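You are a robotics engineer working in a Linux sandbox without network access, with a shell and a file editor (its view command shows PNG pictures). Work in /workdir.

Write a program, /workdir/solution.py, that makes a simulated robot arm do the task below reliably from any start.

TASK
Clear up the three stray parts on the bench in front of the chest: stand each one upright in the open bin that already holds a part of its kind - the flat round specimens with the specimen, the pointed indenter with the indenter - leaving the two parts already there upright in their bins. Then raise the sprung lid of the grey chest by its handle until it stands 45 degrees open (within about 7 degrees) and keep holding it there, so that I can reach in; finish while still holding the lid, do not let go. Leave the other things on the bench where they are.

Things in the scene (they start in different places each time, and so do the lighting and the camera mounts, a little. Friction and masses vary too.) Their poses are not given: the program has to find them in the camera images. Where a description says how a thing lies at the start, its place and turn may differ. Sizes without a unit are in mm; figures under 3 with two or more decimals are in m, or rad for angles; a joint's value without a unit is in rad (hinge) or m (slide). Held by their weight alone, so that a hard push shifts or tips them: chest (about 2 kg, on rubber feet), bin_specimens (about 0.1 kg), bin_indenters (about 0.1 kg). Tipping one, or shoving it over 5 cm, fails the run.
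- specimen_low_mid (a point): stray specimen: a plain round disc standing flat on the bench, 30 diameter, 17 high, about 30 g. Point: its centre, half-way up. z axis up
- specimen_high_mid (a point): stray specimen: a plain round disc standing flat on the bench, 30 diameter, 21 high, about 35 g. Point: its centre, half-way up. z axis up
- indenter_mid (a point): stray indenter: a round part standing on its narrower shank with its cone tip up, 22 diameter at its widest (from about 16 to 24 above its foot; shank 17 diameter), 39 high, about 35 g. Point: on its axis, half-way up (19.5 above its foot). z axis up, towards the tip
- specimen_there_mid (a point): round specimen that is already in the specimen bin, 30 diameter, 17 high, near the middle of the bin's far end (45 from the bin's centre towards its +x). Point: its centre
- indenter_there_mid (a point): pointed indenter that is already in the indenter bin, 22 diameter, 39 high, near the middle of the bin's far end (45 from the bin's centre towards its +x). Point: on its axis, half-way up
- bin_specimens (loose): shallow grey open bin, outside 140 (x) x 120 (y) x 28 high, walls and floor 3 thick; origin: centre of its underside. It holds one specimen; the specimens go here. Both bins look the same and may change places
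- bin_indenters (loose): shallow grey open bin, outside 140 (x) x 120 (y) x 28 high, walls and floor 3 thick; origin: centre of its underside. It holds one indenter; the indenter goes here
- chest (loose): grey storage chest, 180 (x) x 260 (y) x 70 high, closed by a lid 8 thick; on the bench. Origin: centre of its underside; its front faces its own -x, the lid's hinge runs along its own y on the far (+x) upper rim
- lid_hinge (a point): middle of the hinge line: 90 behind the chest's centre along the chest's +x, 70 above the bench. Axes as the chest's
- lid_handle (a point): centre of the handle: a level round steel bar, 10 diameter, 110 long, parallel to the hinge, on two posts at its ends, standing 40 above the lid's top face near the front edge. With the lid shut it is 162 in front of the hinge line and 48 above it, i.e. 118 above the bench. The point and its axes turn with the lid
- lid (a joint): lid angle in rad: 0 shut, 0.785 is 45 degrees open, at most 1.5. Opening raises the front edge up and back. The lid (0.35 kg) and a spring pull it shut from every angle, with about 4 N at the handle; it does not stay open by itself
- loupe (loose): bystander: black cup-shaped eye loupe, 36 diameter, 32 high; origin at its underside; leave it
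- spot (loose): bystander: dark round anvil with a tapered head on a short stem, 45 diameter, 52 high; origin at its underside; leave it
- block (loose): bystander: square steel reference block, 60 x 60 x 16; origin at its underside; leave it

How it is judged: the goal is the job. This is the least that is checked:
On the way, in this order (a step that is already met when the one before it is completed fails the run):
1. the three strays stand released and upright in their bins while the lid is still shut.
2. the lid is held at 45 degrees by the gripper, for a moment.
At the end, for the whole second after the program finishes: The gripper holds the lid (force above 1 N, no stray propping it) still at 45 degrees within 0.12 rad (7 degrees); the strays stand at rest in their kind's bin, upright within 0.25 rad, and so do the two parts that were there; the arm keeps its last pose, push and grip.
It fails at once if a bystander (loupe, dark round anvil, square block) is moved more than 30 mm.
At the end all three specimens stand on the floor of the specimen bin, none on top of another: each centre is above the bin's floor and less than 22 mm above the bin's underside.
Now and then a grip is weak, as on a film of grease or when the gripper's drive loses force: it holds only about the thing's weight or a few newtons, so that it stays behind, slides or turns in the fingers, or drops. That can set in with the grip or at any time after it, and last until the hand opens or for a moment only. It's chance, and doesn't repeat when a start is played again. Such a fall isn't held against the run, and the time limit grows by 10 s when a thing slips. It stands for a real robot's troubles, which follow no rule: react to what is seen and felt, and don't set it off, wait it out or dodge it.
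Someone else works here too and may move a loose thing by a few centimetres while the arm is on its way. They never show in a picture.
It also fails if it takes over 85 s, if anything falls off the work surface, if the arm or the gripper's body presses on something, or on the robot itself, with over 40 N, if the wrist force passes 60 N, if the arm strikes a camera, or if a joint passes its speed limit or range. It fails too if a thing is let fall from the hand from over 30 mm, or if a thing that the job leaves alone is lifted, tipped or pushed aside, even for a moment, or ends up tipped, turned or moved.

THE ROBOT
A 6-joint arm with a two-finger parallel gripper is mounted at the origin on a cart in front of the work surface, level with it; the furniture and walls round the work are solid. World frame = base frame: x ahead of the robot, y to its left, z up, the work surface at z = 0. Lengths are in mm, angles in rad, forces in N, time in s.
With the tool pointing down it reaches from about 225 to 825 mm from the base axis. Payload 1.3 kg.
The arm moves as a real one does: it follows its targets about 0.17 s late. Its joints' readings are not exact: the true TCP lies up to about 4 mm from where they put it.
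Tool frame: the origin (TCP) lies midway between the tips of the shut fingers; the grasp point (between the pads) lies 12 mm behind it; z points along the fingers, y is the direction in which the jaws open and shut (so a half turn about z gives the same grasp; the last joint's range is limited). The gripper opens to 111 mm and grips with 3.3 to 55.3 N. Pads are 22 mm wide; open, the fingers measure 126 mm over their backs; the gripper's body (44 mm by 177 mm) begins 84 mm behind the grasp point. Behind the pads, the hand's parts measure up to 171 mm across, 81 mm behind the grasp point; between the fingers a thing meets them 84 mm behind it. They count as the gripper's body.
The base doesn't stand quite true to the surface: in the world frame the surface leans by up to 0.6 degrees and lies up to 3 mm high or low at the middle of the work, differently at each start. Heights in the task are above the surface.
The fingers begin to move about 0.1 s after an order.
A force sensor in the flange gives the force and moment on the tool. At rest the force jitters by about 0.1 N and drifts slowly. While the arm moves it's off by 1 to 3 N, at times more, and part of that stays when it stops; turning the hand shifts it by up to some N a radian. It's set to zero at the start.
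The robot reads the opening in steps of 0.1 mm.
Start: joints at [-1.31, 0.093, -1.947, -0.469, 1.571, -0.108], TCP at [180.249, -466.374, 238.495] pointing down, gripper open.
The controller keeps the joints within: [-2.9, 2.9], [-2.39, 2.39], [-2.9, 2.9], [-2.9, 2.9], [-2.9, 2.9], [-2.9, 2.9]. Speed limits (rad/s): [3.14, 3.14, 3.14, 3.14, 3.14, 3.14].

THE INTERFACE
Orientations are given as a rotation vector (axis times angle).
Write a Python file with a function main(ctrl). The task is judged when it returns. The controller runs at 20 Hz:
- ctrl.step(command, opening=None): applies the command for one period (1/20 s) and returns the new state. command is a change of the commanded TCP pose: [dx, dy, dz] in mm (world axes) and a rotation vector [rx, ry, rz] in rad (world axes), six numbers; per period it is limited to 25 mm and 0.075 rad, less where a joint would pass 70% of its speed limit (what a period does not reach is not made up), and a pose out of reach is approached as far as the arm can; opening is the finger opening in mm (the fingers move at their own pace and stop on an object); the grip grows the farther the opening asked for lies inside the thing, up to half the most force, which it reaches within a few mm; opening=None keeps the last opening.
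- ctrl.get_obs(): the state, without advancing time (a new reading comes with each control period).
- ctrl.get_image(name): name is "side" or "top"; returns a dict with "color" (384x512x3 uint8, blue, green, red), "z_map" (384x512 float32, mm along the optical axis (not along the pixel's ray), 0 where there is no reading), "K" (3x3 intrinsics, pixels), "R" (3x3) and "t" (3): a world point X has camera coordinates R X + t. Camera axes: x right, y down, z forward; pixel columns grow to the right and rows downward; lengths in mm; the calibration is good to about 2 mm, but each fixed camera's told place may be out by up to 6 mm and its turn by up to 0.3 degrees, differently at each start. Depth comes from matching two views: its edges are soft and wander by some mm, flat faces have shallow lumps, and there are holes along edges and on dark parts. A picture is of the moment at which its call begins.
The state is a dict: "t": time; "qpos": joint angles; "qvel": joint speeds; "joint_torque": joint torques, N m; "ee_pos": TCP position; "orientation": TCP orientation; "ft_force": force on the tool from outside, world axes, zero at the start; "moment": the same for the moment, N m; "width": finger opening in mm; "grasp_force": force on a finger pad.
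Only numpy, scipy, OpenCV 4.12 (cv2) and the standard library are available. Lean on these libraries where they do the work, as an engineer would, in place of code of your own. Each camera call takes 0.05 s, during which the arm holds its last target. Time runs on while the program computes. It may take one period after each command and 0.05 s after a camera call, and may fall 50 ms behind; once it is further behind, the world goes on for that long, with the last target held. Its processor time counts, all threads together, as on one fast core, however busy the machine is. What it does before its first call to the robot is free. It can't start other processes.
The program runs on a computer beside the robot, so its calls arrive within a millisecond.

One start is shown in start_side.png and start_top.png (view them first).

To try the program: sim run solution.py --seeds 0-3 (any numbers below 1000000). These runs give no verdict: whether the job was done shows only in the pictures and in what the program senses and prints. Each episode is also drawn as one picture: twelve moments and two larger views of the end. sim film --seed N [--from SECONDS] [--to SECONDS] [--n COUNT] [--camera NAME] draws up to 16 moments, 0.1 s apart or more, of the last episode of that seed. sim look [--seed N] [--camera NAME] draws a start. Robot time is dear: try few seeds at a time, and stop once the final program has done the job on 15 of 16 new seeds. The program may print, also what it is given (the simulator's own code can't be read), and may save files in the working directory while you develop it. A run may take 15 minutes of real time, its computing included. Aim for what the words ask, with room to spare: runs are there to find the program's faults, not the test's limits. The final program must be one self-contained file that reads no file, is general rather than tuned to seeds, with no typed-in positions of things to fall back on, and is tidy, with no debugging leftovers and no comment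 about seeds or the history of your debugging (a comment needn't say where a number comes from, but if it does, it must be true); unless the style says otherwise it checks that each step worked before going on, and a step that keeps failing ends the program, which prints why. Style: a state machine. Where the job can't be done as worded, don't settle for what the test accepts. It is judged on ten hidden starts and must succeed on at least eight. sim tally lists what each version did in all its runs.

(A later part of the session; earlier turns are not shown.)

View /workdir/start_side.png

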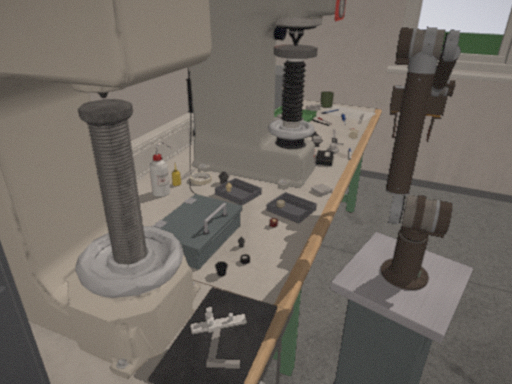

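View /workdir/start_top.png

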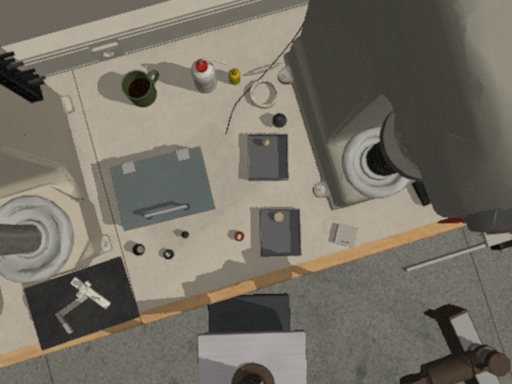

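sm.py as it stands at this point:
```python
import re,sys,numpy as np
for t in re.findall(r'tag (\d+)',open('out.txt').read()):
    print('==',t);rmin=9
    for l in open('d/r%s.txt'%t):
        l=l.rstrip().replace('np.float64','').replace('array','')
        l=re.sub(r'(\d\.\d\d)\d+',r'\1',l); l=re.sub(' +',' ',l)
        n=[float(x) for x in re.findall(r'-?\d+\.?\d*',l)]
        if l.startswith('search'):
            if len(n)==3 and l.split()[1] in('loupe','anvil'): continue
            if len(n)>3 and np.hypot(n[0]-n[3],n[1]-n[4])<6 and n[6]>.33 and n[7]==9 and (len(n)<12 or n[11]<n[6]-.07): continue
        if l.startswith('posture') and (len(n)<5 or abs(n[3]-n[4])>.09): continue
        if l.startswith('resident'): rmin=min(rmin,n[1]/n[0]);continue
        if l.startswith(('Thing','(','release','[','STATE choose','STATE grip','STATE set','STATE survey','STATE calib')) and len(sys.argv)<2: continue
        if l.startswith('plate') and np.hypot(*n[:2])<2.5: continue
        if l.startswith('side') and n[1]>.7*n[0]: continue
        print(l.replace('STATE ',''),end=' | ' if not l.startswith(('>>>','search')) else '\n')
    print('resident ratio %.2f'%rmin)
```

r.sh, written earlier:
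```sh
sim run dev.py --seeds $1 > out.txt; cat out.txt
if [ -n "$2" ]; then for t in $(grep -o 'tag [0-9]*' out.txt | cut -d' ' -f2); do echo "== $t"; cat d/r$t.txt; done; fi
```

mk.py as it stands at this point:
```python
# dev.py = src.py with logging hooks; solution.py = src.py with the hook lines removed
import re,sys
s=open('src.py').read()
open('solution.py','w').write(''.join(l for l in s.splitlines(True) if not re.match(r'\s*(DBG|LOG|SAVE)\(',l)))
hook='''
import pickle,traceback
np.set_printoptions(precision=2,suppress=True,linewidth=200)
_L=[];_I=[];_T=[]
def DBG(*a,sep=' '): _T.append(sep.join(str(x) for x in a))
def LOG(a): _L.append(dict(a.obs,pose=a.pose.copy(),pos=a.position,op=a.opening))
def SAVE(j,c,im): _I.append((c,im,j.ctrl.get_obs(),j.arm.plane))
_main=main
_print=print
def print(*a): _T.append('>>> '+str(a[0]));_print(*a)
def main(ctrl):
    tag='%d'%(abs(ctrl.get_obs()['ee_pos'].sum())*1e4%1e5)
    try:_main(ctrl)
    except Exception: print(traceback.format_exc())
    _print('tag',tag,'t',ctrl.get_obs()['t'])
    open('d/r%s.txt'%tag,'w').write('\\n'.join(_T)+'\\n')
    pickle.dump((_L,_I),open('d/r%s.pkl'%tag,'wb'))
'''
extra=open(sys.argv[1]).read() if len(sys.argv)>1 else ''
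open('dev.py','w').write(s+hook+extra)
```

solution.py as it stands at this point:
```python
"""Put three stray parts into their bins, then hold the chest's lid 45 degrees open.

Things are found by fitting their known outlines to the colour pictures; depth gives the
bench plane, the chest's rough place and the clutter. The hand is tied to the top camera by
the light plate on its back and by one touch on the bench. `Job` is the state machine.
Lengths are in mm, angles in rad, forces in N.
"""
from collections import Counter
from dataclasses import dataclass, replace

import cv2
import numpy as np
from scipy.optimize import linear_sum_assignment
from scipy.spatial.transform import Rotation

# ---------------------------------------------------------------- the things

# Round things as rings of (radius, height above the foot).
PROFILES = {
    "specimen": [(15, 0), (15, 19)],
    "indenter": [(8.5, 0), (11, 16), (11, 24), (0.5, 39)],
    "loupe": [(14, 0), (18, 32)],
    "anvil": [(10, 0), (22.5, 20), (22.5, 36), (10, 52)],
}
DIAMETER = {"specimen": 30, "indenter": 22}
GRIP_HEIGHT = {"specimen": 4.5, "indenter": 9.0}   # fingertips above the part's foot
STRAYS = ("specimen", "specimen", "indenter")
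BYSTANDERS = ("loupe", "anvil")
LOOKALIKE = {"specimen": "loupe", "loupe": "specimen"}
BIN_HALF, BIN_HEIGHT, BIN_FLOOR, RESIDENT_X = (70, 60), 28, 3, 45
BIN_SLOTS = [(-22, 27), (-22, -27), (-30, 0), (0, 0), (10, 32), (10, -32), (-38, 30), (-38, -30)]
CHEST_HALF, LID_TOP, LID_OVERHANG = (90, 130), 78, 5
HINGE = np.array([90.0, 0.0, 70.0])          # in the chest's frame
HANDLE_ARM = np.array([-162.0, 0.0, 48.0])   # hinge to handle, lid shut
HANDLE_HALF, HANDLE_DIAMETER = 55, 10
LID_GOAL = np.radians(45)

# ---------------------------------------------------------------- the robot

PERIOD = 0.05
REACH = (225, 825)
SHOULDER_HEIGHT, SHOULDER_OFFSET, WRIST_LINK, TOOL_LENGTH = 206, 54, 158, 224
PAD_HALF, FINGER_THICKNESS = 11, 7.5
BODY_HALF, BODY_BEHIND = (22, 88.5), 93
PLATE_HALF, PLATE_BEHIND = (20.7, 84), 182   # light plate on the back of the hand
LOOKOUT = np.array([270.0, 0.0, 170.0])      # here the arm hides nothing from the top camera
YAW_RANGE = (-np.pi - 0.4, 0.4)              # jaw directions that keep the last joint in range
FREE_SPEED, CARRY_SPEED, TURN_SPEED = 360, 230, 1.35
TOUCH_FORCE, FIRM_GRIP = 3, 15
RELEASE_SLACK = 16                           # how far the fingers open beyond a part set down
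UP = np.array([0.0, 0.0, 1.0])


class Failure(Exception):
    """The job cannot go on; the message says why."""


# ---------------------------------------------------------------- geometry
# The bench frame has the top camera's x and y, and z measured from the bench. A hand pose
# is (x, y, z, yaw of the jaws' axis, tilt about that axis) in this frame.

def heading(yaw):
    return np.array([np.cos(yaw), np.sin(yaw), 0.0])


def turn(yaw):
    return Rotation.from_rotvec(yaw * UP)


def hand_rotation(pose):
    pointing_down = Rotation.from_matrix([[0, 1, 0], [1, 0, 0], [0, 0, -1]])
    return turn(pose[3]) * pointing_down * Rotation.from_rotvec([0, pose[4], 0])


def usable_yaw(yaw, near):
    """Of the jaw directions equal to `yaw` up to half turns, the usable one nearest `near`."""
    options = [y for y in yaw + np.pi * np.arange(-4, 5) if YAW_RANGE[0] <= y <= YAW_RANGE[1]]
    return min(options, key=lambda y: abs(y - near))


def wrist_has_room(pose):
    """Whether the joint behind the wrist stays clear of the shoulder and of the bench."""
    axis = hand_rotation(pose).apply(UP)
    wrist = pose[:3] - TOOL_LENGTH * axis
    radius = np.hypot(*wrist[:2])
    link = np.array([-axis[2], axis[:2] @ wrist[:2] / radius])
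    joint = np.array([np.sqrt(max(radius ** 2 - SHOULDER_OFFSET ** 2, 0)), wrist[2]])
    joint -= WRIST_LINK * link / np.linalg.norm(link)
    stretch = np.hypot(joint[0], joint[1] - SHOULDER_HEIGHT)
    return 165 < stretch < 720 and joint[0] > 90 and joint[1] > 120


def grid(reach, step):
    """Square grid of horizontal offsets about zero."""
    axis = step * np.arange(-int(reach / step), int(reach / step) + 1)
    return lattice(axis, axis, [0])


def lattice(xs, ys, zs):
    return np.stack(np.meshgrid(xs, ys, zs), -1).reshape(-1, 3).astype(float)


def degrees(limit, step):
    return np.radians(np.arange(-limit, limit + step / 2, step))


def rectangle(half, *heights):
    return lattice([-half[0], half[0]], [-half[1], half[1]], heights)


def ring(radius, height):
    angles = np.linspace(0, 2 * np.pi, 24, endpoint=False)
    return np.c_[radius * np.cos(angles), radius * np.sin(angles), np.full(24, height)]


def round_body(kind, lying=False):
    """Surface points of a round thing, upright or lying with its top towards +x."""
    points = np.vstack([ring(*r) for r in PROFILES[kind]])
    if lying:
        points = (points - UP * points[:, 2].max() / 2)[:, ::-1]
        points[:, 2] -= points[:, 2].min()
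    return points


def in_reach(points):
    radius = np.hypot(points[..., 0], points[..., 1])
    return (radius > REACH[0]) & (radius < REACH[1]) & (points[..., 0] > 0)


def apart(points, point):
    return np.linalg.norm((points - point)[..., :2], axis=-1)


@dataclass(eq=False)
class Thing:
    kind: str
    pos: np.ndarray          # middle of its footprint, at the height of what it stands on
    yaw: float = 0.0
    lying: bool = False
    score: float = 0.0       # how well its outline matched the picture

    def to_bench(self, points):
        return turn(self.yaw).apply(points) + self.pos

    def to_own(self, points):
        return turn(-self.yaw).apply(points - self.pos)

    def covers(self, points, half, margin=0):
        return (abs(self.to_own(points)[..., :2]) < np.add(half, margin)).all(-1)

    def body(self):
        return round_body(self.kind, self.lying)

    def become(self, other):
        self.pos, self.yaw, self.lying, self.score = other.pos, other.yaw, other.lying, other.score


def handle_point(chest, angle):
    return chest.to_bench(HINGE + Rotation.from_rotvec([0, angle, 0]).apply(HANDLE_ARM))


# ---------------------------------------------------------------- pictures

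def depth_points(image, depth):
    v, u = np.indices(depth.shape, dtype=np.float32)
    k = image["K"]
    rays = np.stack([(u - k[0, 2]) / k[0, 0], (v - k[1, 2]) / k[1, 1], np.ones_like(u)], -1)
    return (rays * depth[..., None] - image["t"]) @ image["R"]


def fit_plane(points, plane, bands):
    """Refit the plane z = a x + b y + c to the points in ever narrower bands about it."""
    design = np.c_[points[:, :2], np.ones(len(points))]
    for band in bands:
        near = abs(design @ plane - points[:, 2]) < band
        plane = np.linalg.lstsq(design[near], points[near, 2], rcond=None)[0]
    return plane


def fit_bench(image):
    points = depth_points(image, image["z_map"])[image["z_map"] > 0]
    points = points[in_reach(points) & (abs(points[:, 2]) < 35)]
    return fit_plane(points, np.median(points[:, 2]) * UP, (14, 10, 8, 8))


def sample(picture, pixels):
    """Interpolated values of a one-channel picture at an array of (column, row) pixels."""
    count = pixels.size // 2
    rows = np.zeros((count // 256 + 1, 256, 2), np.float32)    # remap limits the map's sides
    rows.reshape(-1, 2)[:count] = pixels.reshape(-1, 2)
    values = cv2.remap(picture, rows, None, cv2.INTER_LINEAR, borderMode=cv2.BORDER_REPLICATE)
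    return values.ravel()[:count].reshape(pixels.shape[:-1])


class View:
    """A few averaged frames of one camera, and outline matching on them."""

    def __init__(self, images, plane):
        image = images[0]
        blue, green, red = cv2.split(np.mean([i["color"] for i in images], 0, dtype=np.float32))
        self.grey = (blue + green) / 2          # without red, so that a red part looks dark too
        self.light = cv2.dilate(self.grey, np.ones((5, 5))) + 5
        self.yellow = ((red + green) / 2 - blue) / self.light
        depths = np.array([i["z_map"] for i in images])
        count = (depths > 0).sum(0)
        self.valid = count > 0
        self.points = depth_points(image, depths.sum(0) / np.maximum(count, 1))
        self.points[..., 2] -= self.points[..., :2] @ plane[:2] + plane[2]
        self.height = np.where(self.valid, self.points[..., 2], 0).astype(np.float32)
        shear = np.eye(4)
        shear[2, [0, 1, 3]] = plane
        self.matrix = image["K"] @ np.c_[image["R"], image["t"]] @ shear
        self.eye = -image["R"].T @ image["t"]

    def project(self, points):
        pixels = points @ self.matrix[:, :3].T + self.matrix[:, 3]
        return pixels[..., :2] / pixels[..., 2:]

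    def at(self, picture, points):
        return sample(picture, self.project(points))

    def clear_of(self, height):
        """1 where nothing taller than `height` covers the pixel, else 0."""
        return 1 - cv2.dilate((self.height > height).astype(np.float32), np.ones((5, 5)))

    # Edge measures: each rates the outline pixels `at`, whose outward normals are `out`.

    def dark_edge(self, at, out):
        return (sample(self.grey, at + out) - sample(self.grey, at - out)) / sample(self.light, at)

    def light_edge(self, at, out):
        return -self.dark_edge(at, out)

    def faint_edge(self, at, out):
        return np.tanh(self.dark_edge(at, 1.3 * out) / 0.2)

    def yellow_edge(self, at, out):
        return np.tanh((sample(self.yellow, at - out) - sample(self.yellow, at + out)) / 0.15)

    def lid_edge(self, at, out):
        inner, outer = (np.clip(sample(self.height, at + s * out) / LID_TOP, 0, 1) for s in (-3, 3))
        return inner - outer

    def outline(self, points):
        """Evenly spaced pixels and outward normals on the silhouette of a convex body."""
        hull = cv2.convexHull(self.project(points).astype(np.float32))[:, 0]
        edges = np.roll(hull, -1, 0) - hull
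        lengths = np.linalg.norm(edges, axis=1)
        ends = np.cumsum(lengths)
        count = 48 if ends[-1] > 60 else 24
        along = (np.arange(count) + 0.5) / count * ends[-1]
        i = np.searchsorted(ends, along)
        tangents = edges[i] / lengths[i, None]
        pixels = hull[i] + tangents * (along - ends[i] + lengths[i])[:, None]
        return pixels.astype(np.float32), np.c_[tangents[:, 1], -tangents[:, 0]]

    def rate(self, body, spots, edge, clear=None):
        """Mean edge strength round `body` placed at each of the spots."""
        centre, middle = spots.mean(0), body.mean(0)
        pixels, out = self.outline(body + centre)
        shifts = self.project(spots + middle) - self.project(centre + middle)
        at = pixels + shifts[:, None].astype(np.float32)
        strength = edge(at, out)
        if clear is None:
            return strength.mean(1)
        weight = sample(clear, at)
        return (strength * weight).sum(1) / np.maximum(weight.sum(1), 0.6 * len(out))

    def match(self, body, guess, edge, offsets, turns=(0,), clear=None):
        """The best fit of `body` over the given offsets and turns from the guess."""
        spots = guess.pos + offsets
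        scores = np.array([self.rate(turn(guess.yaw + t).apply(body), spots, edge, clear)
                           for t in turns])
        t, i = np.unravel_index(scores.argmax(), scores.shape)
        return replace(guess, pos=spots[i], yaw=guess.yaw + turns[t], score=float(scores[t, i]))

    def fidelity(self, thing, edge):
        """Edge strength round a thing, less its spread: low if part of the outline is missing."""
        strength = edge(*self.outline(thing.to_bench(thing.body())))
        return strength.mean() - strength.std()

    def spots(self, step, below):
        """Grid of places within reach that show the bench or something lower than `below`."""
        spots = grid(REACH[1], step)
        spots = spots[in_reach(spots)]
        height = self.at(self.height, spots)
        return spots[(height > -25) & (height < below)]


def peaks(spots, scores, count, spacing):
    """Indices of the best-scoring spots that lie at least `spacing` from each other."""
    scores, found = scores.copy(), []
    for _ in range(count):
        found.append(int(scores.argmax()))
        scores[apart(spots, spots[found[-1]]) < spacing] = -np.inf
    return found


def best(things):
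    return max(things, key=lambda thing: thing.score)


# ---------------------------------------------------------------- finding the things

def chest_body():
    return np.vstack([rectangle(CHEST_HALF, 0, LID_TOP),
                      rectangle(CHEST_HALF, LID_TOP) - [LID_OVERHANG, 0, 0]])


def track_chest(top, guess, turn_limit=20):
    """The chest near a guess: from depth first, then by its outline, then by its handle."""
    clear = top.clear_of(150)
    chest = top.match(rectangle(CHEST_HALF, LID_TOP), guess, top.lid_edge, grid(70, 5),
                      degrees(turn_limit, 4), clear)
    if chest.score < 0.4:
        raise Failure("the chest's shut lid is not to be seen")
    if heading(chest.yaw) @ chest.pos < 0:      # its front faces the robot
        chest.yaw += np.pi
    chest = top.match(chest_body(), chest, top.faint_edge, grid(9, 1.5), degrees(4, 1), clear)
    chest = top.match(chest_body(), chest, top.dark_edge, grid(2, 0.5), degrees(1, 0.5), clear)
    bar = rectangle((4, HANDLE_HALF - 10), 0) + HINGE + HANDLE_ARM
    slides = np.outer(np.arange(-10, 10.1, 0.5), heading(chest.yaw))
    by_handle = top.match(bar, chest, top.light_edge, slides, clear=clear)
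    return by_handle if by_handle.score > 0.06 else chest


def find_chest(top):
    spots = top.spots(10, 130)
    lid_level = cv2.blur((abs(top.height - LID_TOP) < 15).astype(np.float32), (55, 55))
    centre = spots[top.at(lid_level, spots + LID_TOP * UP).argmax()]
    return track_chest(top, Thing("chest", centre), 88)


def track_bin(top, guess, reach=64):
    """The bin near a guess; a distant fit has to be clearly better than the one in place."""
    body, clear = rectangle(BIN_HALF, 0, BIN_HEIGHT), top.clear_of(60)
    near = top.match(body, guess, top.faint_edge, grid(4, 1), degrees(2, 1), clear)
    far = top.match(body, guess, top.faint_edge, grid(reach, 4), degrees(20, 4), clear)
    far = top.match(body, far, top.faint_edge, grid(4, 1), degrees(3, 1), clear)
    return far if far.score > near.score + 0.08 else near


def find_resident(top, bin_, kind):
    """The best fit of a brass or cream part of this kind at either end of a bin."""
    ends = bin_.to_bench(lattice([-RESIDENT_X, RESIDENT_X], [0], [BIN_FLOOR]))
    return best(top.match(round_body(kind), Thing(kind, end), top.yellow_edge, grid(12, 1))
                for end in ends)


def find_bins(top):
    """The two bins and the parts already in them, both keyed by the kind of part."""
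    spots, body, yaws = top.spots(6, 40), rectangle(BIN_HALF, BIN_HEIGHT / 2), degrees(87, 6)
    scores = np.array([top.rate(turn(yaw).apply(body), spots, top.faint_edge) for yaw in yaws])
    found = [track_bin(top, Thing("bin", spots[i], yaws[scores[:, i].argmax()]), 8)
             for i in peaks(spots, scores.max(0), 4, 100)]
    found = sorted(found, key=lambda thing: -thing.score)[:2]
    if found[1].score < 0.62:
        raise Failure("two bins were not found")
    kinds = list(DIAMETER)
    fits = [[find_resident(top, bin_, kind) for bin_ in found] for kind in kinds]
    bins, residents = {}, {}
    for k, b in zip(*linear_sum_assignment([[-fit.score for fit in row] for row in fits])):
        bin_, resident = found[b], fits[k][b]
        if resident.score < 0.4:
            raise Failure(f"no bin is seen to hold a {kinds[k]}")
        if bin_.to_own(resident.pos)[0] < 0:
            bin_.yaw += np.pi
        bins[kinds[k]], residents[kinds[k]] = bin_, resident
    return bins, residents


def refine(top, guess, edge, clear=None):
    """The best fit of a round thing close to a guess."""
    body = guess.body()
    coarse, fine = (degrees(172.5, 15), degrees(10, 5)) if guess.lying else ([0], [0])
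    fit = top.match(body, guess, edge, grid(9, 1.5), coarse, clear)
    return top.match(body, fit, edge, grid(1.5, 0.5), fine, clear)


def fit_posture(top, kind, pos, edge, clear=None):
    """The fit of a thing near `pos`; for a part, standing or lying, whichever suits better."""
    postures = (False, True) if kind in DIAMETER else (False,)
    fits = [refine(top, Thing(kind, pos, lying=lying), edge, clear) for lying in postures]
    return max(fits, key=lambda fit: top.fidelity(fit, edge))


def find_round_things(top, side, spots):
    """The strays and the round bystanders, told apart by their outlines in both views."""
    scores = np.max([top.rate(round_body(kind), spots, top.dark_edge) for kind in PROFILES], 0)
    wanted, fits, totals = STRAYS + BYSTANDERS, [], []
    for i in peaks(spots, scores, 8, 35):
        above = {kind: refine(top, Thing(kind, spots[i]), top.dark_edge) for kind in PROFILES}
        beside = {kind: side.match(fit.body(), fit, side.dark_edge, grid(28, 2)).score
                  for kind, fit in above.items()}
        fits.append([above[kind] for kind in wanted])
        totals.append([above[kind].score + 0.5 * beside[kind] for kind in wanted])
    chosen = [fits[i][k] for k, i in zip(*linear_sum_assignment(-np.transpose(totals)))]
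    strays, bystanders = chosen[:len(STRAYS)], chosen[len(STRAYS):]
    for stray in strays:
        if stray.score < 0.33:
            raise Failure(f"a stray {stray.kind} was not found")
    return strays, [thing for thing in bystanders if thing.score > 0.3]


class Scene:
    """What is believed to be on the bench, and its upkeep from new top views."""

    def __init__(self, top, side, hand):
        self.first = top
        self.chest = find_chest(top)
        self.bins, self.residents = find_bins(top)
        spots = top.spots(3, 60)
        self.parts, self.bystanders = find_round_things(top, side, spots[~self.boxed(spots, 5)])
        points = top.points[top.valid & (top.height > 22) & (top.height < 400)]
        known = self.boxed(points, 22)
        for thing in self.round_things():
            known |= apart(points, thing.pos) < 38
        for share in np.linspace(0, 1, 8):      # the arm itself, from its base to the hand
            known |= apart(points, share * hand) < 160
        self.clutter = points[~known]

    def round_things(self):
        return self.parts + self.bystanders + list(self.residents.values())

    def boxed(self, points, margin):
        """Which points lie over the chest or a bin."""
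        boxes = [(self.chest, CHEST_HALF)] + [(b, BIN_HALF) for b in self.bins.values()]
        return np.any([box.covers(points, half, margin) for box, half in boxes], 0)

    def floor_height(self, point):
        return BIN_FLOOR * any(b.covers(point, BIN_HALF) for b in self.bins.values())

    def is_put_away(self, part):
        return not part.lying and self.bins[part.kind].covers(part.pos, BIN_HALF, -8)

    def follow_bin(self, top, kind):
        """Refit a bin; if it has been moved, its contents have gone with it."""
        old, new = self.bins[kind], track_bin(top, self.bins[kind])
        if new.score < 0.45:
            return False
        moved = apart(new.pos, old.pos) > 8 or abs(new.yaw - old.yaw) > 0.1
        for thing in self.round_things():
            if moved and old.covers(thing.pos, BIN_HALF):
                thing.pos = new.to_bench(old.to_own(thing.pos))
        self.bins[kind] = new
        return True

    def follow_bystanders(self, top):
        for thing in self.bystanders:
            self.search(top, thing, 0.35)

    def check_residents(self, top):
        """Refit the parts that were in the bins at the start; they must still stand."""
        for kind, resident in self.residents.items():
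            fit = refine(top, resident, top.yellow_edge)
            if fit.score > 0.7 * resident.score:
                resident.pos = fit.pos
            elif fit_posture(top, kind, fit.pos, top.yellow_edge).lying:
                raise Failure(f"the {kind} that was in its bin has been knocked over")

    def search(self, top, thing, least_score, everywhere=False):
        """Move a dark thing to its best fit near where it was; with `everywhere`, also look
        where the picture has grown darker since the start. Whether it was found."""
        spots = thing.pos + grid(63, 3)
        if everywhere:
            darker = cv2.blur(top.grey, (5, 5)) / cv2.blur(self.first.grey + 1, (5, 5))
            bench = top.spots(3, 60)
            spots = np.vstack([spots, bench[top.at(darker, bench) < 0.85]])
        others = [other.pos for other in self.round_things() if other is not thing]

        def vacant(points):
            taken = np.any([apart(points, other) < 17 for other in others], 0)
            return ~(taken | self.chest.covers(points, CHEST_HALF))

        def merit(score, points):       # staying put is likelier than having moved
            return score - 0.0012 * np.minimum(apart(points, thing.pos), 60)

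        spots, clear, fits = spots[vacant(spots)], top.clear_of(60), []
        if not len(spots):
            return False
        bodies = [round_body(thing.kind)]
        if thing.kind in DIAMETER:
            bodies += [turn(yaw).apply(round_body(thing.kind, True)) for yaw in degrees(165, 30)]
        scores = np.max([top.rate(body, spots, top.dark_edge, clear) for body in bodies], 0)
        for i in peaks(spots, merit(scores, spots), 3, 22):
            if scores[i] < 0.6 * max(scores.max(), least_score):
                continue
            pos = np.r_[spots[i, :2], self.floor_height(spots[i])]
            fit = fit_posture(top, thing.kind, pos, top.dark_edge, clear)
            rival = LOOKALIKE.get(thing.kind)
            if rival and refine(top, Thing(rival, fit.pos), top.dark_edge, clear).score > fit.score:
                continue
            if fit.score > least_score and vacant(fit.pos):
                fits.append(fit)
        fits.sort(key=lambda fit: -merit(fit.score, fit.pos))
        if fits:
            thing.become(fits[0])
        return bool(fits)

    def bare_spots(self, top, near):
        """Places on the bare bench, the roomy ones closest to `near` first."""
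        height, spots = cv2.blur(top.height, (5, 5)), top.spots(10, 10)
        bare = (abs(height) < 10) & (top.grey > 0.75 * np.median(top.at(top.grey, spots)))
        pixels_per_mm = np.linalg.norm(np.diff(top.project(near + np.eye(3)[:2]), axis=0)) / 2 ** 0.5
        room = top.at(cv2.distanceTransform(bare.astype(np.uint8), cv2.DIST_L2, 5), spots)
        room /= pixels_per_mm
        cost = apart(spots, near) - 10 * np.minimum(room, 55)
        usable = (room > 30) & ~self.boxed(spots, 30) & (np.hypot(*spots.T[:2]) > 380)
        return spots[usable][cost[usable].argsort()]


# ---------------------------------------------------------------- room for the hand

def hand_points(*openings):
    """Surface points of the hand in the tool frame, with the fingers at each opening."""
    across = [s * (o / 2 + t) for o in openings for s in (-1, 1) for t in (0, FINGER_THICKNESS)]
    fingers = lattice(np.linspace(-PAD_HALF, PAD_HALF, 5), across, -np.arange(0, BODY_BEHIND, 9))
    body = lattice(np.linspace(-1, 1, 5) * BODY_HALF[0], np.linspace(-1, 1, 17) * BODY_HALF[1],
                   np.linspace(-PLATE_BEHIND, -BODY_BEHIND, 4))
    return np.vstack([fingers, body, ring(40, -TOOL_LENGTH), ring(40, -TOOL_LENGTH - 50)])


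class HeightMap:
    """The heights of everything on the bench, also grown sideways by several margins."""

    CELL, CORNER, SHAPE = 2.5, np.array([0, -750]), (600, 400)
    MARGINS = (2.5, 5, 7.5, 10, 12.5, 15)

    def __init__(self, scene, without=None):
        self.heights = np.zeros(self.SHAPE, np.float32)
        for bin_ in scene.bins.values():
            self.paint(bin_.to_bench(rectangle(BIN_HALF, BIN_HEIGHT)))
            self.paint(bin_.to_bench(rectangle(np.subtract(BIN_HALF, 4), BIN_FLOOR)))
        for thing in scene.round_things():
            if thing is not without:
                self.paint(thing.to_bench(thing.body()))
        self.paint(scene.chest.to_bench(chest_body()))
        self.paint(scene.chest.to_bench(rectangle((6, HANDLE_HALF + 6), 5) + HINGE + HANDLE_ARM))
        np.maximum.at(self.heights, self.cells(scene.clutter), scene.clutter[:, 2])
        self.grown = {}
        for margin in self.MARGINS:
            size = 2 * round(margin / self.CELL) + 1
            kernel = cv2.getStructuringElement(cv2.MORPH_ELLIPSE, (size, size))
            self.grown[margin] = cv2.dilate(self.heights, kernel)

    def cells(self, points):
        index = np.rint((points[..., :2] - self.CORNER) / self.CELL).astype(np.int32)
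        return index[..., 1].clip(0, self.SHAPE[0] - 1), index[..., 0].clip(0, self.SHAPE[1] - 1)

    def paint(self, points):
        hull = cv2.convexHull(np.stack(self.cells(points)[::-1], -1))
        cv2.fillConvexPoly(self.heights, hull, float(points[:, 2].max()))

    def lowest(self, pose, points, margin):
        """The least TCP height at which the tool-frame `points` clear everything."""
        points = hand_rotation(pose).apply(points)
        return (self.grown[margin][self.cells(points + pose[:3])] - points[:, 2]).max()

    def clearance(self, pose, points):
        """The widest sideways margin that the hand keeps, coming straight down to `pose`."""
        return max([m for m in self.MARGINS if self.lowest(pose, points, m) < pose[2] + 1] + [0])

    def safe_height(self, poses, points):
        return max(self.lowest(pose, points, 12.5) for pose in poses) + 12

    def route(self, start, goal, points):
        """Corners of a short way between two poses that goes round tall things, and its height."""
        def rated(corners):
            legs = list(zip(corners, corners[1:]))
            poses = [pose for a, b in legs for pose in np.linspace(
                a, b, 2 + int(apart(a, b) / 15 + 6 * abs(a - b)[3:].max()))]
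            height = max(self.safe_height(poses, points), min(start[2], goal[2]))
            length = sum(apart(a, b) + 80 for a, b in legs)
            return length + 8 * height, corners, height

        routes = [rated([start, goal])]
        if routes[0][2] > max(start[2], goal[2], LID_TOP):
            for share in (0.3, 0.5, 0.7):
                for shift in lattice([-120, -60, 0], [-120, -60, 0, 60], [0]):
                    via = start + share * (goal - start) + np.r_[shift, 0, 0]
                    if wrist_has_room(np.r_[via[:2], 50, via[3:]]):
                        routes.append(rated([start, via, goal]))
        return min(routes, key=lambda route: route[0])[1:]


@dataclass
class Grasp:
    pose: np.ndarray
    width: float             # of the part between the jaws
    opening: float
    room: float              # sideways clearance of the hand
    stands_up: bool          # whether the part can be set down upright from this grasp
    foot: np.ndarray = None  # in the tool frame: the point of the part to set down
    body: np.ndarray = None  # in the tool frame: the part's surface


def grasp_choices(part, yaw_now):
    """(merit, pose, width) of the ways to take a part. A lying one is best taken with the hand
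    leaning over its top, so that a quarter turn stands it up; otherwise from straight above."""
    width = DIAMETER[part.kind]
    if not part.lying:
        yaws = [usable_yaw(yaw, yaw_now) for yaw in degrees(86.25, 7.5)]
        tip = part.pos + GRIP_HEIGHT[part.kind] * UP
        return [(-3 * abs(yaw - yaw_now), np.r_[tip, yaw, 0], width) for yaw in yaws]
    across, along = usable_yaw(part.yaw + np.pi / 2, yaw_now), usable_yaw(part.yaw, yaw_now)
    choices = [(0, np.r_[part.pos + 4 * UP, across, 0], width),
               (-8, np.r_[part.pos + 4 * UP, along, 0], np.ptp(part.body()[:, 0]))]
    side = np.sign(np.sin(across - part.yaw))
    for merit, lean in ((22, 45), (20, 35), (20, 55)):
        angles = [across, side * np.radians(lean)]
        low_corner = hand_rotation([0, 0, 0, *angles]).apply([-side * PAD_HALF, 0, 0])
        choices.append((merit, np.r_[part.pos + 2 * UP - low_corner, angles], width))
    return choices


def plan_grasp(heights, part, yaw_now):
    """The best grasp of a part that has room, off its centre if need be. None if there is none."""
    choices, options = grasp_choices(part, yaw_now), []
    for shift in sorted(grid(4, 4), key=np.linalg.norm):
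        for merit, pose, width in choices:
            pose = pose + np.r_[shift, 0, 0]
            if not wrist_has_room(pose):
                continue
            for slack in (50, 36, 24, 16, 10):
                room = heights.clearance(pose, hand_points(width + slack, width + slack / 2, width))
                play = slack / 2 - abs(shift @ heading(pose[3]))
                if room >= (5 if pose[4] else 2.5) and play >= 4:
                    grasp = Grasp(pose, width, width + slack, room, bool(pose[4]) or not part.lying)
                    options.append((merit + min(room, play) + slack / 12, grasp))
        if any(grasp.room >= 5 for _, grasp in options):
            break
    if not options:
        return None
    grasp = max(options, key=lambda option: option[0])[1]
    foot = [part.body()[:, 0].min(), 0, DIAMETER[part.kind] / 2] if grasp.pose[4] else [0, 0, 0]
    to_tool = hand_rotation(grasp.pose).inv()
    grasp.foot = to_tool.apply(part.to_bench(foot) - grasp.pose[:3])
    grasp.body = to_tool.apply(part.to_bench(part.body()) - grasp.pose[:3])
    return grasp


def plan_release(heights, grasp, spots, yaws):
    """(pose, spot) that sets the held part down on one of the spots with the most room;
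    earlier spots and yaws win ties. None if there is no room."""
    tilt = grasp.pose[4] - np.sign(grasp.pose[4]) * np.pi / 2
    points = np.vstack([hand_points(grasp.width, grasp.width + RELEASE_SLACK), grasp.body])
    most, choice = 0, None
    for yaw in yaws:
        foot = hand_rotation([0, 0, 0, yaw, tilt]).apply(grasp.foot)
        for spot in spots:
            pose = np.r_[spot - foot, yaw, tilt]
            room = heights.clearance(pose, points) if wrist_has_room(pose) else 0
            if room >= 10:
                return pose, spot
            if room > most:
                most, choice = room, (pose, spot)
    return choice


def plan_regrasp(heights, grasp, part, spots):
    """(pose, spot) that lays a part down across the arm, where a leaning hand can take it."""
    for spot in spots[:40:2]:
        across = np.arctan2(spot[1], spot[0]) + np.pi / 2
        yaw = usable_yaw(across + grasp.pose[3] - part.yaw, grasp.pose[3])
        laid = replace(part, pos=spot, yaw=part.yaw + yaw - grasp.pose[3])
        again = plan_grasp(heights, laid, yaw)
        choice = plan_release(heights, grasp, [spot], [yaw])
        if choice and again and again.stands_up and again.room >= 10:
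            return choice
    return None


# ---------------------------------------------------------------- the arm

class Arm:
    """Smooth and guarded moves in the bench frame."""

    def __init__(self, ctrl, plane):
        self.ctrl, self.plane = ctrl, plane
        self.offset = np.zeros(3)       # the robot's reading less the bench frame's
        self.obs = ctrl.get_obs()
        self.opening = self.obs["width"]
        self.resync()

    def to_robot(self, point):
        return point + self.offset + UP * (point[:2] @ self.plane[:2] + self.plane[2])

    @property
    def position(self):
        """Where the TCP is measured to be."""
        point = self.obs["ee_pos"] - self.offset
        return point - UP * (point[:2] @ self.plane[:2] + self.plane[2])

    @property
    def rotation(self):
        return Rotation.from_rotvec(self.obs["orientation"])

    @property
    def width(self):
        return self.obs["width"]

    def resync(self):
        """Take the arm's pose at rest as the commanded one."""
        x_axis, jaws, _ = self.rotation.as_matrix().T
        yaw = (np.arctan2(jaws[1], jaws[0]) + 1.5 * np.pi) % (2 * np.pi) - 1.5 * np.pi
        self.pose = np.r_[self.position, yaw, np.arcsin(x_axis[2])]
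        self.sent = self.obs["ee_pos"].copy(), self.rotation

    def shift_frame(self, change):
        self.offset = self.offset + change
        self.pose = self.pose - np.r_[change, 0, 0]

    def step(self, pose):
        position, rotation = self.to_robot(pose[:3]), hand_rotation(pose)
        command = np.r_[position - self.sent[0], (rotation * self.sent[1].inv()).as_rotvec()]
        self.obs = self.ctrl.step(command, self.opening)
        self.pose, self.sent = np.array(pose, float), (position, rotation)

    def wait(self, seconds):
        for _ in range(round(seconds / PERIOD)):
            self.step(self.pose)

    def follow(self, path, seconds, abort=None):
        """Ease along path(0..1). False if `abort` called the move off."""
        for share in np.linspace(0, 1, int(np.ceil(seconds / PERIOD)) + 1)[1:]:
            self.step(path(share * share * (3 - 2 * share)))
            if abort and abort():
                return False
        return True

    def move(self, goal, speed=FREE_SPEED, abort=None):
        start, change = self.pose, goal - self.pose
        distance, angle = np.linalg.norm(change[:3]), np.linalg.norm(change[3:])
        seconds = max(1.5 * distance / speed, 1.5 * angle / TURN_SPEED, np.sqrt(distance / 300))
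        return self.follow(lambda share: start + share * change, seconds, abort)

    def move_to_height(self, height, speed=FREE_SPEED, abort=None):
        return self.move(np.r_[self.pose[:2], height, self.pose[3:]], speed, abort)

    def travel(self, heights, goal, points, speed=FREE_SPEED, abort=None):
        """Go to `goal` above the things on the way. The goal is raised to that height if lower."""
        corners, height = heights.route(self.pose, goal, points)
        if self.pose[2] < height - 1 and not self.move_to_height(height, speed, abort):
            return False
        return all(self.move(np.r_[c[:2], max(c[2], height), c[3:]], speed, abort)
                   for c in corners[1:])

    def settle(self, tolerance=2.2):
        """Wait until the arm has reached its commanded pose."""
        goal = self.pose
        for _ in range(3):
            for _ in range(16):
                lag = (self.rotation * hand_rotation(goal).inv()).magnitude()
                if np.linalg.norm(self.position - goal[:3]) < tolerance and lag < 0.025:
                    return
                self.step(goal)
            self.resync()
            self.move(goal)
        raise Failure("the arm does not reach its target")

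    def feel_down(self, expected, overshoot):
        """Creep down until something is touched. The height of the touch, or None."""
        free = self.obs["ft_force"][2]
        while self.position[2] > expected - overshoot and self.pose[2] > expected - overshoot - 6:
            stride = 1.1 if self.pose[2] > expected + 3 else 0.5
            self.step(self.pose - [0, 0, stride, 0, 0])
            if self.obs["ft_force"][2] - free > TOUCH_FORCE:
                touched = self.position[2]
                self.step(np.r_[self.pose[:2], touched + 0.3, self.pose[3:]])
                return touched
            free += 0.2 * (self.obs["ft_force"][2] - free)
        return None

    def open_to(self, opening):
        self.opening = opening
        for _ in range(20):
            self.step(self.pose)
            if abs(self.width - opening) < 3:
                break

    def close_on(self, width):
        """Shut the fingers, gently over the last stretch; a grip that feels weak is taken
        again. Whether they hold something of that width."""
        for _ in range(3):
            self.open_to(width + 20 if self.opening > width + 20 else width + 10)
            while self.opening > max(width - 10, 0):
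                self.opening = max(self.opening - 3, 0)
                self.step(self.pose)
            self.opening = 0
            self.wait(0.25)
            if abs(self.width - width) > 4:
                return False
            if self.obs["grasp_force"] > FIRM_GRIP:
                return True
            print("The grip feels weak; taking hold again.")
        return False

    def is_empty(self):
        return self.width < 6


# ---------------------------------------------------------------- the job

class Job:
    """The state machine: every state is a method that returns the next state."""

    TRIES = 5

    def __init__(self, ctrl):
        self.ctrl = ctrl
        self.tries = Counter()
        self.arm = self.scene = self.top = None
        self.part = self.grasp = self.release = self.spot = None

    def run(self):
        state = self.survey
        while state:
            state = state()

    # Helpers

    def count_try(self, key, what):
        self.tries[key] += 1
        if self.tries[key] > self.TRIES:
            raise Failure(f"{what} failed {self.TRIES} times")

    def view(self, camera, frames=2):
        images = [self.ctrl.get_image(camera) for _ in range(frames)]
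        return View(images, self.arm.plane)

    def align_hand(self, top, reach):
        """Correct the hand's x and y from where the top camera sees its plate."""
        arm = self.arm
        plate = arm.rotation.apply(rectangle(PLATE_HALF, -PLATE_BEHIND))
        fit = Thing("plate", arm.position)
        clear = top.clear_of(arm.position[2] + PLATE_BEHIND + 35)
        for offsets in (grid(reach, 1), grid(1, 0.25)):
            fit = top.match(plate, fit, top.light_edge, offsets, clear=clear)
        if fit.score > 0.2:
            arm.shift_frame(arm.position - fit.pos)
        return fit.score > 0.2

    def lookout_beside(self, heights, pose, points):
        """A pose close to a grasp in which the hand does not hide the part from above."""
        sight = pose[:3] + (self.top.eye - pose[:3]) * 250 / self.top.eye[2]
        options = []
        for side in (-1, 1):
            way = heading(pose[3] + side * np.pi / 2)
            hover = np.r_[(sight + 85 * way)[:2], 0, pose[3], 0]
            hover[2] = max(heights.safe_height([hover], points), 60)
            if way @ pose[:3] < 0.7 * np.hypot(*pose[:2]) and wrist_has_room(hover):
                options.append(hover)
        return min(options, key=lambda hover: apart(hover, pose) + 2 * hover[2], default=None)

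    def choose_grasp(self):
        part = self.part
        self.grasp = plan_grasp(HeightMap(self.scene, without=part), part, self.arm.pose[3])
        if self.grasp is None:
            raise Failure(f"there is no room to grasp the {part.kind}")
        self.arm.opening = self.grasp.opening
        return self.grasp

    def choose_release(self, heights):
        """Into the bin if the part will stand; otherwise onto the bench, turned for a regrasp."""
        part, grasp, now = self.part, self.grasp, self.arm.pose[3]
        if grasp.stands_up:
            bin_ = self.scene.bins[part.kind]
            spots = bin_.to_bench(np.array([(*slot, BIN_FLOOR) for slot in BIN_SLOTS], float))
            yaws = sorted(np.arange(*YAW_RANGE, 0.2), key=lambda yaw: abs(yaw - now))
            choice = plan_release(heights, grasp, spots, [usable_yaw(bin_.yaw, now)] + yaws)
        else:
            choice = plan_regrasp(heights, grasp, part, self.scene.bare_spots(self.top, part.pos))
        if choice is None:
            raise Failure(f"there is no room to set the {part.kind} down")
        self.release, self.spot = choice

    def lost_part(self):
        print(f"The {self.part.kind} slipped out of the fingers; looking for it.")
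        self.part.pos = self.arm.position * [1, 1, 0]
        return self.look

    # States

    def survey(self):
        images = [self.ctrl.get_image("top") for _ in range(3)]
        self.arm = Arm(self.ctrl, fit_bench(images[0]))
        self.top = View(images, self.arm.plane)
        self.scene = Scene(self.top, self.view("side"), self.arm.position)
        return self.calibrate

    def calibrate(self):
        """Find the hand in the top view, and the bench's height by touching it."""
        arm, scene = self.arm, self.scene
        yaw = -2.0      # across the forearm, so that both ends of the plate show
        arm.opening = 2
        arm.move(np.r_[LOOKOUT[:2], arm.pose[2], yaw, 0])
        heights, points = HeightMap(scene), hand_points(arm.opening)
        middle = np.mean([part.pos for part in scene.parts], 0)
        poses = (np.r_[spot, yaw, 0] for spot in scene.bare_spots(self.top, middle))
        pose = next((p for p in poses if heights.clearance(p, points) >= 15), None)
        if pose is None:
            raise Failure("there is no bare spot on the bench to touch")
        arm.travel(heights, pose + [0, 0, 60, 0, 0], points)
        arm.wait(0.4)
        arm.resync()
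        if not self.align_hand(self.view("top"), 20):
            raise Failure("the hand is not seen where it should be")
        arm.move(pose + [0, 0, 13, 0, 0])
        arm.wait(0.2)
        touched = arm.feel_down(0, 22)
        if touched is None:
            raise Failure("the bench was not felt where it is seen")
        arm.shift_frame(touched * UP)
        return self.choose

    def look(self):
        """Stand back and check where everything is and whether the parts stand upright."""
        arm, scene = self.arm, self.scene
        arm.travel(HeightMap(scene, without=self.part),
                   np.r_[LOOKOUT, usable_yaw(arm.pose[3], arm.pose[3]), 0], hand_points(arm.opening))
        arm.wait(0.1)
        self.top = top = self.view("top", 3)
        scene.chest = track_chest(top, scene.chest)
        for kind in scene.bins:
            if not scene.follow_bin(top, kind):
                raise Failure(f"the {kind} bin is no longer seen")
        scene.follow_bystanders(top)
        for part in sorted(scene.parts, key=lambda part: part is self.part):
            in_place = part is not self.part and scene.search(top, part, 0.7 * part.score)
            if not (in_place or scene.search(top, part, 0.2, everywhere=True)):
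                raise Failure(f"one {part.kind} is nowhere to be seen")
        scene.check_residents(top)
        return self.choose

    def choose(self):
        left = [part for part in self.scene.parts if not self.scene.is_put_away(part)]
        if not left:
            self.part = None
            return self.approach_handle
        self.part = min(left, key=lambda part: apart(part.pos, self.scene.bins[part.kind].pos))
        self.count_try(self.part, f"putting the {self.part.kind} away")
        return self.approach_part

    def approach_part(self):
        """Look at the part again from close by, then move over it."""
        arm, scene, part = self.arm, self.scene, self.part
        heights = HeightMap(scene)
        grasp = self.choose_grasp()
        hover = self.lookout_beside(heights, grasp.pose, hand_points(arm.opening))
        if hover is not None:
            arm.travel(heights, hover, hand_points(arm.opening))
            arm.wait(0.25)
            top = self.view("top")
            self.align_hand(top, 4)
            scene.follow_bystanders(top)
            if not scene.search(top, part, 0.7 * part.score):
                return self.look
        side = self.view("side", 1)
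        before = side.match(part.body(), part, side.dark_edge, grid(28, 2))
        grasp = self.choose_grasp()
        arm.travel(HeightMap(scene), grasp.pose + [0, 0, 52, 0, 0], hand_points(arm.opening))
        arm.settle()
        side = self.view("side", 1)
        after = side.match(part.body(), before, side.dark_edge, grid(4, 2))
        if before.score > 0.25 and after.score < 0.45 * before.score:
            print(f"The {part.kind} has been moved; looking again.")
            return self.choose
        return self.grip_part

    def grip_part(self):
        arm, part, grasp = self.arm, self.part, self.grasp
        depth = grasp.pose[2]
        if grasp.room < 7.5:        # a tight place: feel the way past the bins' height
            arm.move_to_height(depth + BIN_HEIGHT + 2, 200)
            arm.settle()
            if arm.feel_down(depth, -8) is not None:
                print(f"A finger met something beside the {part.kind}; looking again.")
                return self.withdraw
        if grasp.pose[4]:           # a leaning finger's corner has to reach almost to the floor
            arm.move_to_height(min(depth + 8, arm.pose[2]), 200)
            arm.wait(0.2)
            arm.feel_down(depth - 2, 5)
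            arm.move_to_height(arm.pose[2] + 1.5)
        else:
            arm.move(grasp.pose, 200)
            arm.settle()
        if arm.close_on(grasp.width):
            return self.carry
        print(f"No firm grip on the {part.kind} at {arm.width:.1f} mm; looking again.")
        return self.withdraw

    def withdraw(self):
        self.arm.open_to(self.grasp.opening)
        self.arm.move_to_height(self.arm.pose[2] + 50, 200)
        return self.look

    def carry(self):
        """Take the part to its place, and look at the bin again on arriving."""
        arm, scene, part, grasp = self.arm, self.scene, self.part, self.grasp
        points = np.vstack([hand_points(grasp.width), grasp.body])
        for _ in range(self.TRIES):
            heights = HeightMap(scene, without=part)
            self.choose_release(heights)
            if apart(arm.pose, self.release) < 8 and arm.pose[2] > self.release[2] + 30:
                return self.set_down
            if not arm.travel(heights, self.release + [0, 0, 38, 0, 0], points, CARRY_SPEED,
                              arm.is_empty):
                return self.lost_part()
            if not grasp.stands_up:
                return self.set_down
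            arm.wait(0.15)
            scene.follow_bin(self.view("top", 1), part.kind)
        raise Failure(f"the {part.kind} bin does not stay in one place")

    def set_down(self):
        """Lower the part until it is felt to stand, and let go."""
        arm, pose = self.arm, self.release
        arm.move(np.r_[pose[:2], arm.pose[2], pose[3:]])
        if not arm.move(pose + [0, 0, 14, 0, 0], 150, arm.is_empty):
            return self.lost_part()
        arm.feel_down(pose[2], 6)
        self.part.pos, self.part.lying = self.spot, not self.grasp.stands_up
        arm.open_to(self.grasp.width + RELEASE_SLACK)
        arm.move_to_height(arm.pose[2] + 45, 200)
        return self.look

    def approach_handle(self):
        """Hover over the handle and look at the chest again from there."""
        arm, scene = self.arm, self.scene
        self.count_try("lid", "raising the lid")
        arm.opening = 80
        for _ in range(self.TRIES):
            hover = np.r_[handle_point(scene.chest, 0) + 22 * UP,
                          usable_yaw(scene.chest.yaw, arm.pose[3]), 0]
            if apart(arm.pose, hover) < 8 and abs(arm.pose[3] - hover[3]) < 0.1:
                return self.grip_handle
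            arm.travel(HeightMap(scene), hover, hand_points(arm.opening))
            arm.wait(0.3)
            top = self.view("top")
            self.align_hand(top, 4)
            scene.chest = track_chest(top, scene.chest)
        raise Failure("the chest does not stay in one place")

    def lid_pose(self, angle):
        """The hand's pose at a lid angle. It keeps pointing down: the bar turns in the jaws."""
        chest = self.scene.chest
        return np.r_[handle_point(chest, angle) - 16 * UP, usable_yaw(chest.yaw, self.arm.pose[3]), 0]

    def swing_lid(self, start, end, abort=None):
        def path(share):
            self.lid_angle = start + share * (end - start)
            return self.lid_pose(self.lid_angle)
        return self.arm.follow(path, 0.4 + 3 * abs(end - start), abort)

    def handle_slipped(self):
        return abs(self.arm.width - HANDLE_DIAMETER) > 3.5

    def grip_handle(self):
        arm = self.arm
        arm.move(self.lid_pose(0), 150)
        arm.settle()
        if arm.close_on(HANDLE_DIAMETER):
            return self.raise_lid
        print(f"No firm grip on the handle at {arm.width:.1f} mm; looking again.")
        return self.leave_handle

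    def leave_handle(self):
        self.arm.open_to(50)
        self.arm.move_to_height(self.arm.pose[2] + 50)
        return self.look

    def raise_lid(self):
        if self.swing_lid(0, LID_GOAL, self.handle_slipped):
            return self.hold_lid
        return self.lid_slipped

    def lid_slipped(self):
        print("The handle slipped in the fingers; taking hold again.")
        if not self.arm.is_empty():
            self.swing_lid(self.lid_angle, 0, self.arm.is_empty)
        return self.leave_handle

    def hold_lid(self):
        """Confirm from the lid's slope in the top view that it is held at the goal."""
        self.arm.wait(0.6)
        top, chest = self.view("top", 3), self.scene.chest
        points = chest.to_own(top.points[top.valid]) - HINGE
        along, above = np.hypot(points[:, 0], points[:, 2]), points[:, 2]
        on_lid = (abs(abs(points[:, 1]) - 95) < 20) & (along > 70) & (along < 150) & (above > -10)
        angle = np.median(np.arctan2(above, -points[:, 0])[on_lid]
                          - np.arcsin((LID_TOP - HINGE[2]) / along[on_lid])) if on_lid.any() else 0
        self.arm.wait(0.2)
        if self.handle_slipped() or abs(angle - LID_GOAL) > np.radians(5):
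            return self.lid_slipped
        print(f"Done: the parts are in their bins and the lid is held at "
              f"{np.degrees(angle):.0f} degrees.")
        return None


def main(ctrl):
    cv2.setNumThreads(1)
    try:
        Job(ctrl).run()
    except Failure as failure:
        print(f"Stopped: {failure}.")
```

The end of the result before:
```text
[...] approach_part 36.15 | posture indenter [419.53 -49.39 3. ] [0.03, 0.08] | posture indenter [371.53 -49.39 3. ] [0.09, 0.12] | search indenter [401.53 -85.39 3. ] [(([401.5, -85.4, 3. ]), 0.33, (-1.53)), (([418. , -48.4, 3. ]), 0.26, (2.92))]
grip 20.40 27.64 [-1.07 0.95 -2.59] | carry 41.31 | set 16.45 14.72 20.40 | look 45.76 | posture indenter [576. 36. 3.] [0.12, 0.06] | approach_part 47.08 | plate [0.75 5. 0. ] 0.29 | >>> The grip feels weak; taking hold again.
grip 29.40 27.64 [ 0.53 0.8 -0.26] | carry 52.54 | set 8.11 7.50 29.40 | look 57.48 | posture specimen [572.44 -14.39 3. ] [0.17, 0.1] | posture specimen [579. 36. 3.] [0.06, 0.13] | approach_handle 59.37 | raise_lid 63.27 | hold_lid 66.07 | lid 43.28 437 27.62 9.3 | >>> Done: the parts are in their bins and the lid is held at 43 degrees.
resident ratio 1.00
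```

```bash
cd /workdir; python3 - <<'E'
s=open('src.py').read()
def rep(a,b):
    global s
    assert s.count(a)==1,a
    s=s.replace(a,b)
rep('''        choices.append((merit, np.r_[part.pos + 2 * UP - low_corner, angles], width))
''','''        # Far enough towards the top that the pad's other corner ends up above the foot.
        ahead = max(2 * PAD_HALF * np.cos(angles[1]) + 5 - length / 2, 0)
        choices.append((merit, np.r_[part.to_bench([ahead, 0, 2]) - low_corner, angles], width))
''')
rep('''    choices = [(0, np.r_[part.pos + 4 * UP, across, 0], width),
               (-8, np.r_[part.pos + 4 * UP, along, 0], np.ptp(part.body()[:, 0]))]
''','''    length = np.ptp(part.body()[:, 0])
    choices = [(0, np.r_[part.pos + 4 * UP, across, 0], width),
               (-8, np.r_[part.pos + 4 * UP, along, 0], length)]
''')
rep('''        """Into the bin if the part will stand; otherwise onto the bench, turned for a regrasp."""''','''        """Into the bin if the part will stand there; otherwise onto the bench, for a regrasp."""''')
rep('''            choice = plan_release(heights, grasp, spots, [usable_yaw(bin_.yaw, now)] + yaws)
''','''            choice = plan_release(heights, grasp, spots, [usable_yaw(bin_.yaw, now)] + yaws)
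            if choice is None and grasp.pose[4]:
                spots = self.scene.bare_spots(self.top, part.pos)[:8]
                choice = plan_release(heights, grasp, spots, yaws)
''')
rep("def align_hand(self, top, reach):","def align_hand(self, top, reach=4, trust=0.5):")
rep("arm.shift_frame(arm.position - fit.pos)","arm.shift_frame(trust * (arm.position - fit.pos))")
rep('self.align_hand(self.view("top"), 20)','self.align_hand(self.view("top"), reach=20, trust=1)')
s=s.replace("self.align_hand(top, 4)","self.align_hand(top)")
open('src.py','w').write(s)
m=open('mk.py').read()
m=m.replace("_I.append((c,im,","_I.append((c,[dict(x,z_map=x['z_map'].astype(np.uint16)) for x in im[:2]],")
open('mk.py','w').write(m)
E
rm d/r*.pkl; python3 mk.py inj_s.py; sh r.sh 12-15; python3 sm.py
```

```text
seed 12: ran (59.98 s, 2.73 s of it while the program computed)
  peaks (forces smoothed over 0.04 s; joint_speed as a share of its limit): {'wrist_N': 10.08, 'joint_speed': 0.41}
  printed:
    The specimen slipped out of the fingers; looking for it.
    Done: the parts are in their bins and the lid is held at 44 degrees.
    tag 31265 t 58.675
seed 13: ran (54.37 s, 2.52 s of it while the program computed)
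  peaks (forces smoothed over 0.04 s; joint_speed as a share of its limit): {'wrist_N': 10.7, 'joint_speed': 0.45}; upsets: ['specimen_low was moved 32 mm at 3.7 s']
  printed:
    The specimen slipped out of the fingers; looking for it.
    Done: the parts are in their bins and the lid is held at 46 degrees.
    tag 64306 t 53.0667
seed 14: ran (49.34 s, 2.29 s of it while the program computed)
  peaks (forces smoothed over 0.04 s; joint_speed as a share of its limit): {'wrist_N': 13.57, 'joint_speed': 0.43}
  printed:
    The specimen slipped out of the fingers; looking for it.
    Done: the parts are in their bins and the lid is held at 45 degrees.
    tag 38508 t 48.0417
seed 15: ran (72.09 s, 2.79 s of it while the program computed)
  peaks (forces smoothed over 0.04 s; joint_speed as a share of its limit): {'wrist_N': 11.51, 'joint_speed': 0.5}
  printed:
    The grip feels weak; taking hold again.
    The specimen slipped out of the fingers; looking for it.
    Done: the parts are in their bins and the lid is held at 44 degrees.
    tag 58493 t 70.725
seed 12 drawn, picture: /workdir/pics/film_36_12.png
seed 13 drawn, picture: /workdir/pics/film_36_13.png
seed 14 drawn, picture: /workdir/pics/film_36_14.png
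seed 15 drawn, picture: /workdir/pics/film_36_15.png
4 run
== 31265
plate [ 0.25 -4. 0. ] 0.41 | touch -2.07 [450. 200. 0. -2. 0.] | approach_part 6.74 | grip 20.3 27.64 [0.57 1.07 0.2 ] | carry 11.25 | set 12.79 12.0 20.3 | look 15.35 | posture indenter [336. -15. 0.] [0.1, 0.13] | approach_part 17.39 | grip 29.2 27.64 [0.57 0.93 0.16] | carry 22.21 | INJECT [506.13 217.21 44.87] | INJECT [504.26 207.79 44.89] | INJECT [502.03 198.21 44.95] | INJECT [499.49 188.68 45.17] | >>> The specimen slipped out of the fingers; looking for it.
look 23.72 | search specimen [474.79 118.42 0. ] [(([506. , 189.5, 0. ]), 0.58, 9)]
approach_part 25.2 | grip 29.2 27.64 [0.56 1.02 0.18] | carry 29.72 | set 4.41 7.5 29.40 | look 35.23 | approach_part 36.72 | grip 29.30 27.64 [0.45 1.21 0.19] | carry 41.88 | set 9.11 7.5 29.30 | look 47.83 | approach_handle 49.42 | raise_lid 54.92 | hold_lid 57.73 | lid 43.92 394 27.65 9.2 | >>> Done: the parts are in their bins and the lid is held at 44 degrees.
resident ratio 1.00
== 64306
plate [-3. -3.5 0. ] 0.34 | touch -3.83 [470. 70. 0. -2. 0.] | approach_part 6.74 | grip 20.6 27.64 [ 0.84 -1.39 -0.05] | carry 11.3 | set 11.88 12.0 20.6 | look 15.35 | search specimen [472. 140. 0.] [(([454. , 113.5, 0. ]), 0.51, 9)]
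approach_part 17.18 | grip 29.2 27.64 [ 0.88 -0.79 -0.09] | carry 21.73 | INJECT [446.3 56.19 44.69] | INJECT [444.67 46.24 44.77] | INJECT [443.02 35.86 44.92] | INJECT [441.38 25.16 45.11] | >>> The specimen slipped out of the fingers; looking for it.
look 23.28 | search specimen [428.26 -50.74 0. ] [(([450. , 31.5, 0. ]), 0.5, 9)]
approach_part 24.62 | grip 29.2 27.65 [ 0.87 -0.79 -0.09] | carry 29.19 | set 7.77 7.5 29.2 | look 32.89 | approach_part 34.27 | grip 29.30 27.64 [ 1.01 -1.14 -0.09] | carry 38.94 | set 13.21 7.5 29.2 | look 43.84 | approach_handle 45.32 | raise_lid 49.32 | hold_lid 52.12 | lid 45.54 393 27.65 9.3 | >>> Done: the parts are in their bins and the lid is held at 46 degrees.
resident ratio 1.00
== 38508
plate [ 2.75 -7. 0. ] 0.38 | touch 1.93 [440. 130. 0. -2. 0.] | approach_part 6.19 | grip 29.2 27.64 [ 1.01 -0.09 0.06] | carry 10.6 | INJECT [538.49 7.34 46.71] | INJECT [547.67 5.13 46.75] | INJECT [556.38 3.01 46.86] | INJECT [564.52 0.98 47.05] | >>> The specimen slipped out of the fingers; looking for it.
look 12.55 | search specimen [593.67 -7.45 0. ] [(([583.2, -16.9, 3. ]), 0.58, 9)]
approach_part 14.45 | grip 20.40 27.65 [1.01 0.13 0.05] | carry 19.37 | set 11.93 12.0 20.40 | look 23.82 | approach_part 25.12 | posture specimen [311.5 270. 0. ] [-0.02, -0.03] | grip 29.30 27.64 [1.12 0.1 0.08] | carry 29.93 | set 8.06 7.5 29.30 | look 38.4 | search specimen [592.47 -57.38 3. ] [(([598. , -53.9, 3. ]), 0.46, 9)]
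approach_handle 40.29 | raise_lid 44.29 | hold_lid 47.09 | lid 45.06 447 27.64 9.3 | >>> Done: the parts are in their bins and the lid is held at 45 degrees.
resident ratio 1.00
== 58493
plate [ 1.25 -3.75 0. ] 0.30 | touch -2.62 [430. 120. 0. -2. 0.] | approach_part 6.55 | >>> The grip feels weak; taking hold again.
grip 29.30 27.64 [ 0.72 -0.35 -0.32] | carry 12.18 | INJECT [590.79 -22.83 47.45] | INJECT [600.46 -24.23 47.56] | INJECT [609.23 -25.43 47.71] | INJECT [616.76 -26.43 47.92] | >>> The specimen slipped out of the fingers; looking for it.
look 13.78 | search specimen [632.09 -32.31 0. ] [(([645.5, -33.5, 3. ]), 0.44, (-0.31))]
approach_part 15.86 | search specimen [645.5 -33.5 3. ] [(([645.5, -33.5, 3. ]), 0.45, (-0.31))]
grip 16.90 27.64 [ 0.69 -0.45 -0.33] | carry 20.61 | set 2.58 4.0 16.90 | look 25.42 | posture specimen [523. 3. 0.] [0.25, 0.32] | search specimen [520. 0. 0.] [(([525. , 1.5, 0. ]), 0.43, (-1.53))]
approach_part 27.05 | posture specimen [525. 1.5 0. ] [0.25, 0.32] | search specimen [525. 1.5 0. ] [(([525. , 1.5, 0. ]), 0.44, (-1.53))]
grip 29.2 27.88 [-0.39 -0.68 -1.72] | carry 33.0 | set 15.45 15.77 29.2 | look 37.7 | approach_part 39.71 | grip 20.5 27.64 [ 0.79 -0.52 -0.31] | carry 44.5 | set 12.31 12.0 20.5 | look 49.1 | approach_part 50.48 | grip 29.30 27.64 [ 0.74 -0.28 -0.33] | carry 55.35 | set 10.02 7.50 29.30 | look 60.98 | approach_handle 63.08 | raise_lid 66.97 | hold_lid 69.78 | lid 44.49 421 27.63 9.3 | >>> Done: the parts are in their bins and the lid is held at 44 degrees.
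resident ratio 0.98
```

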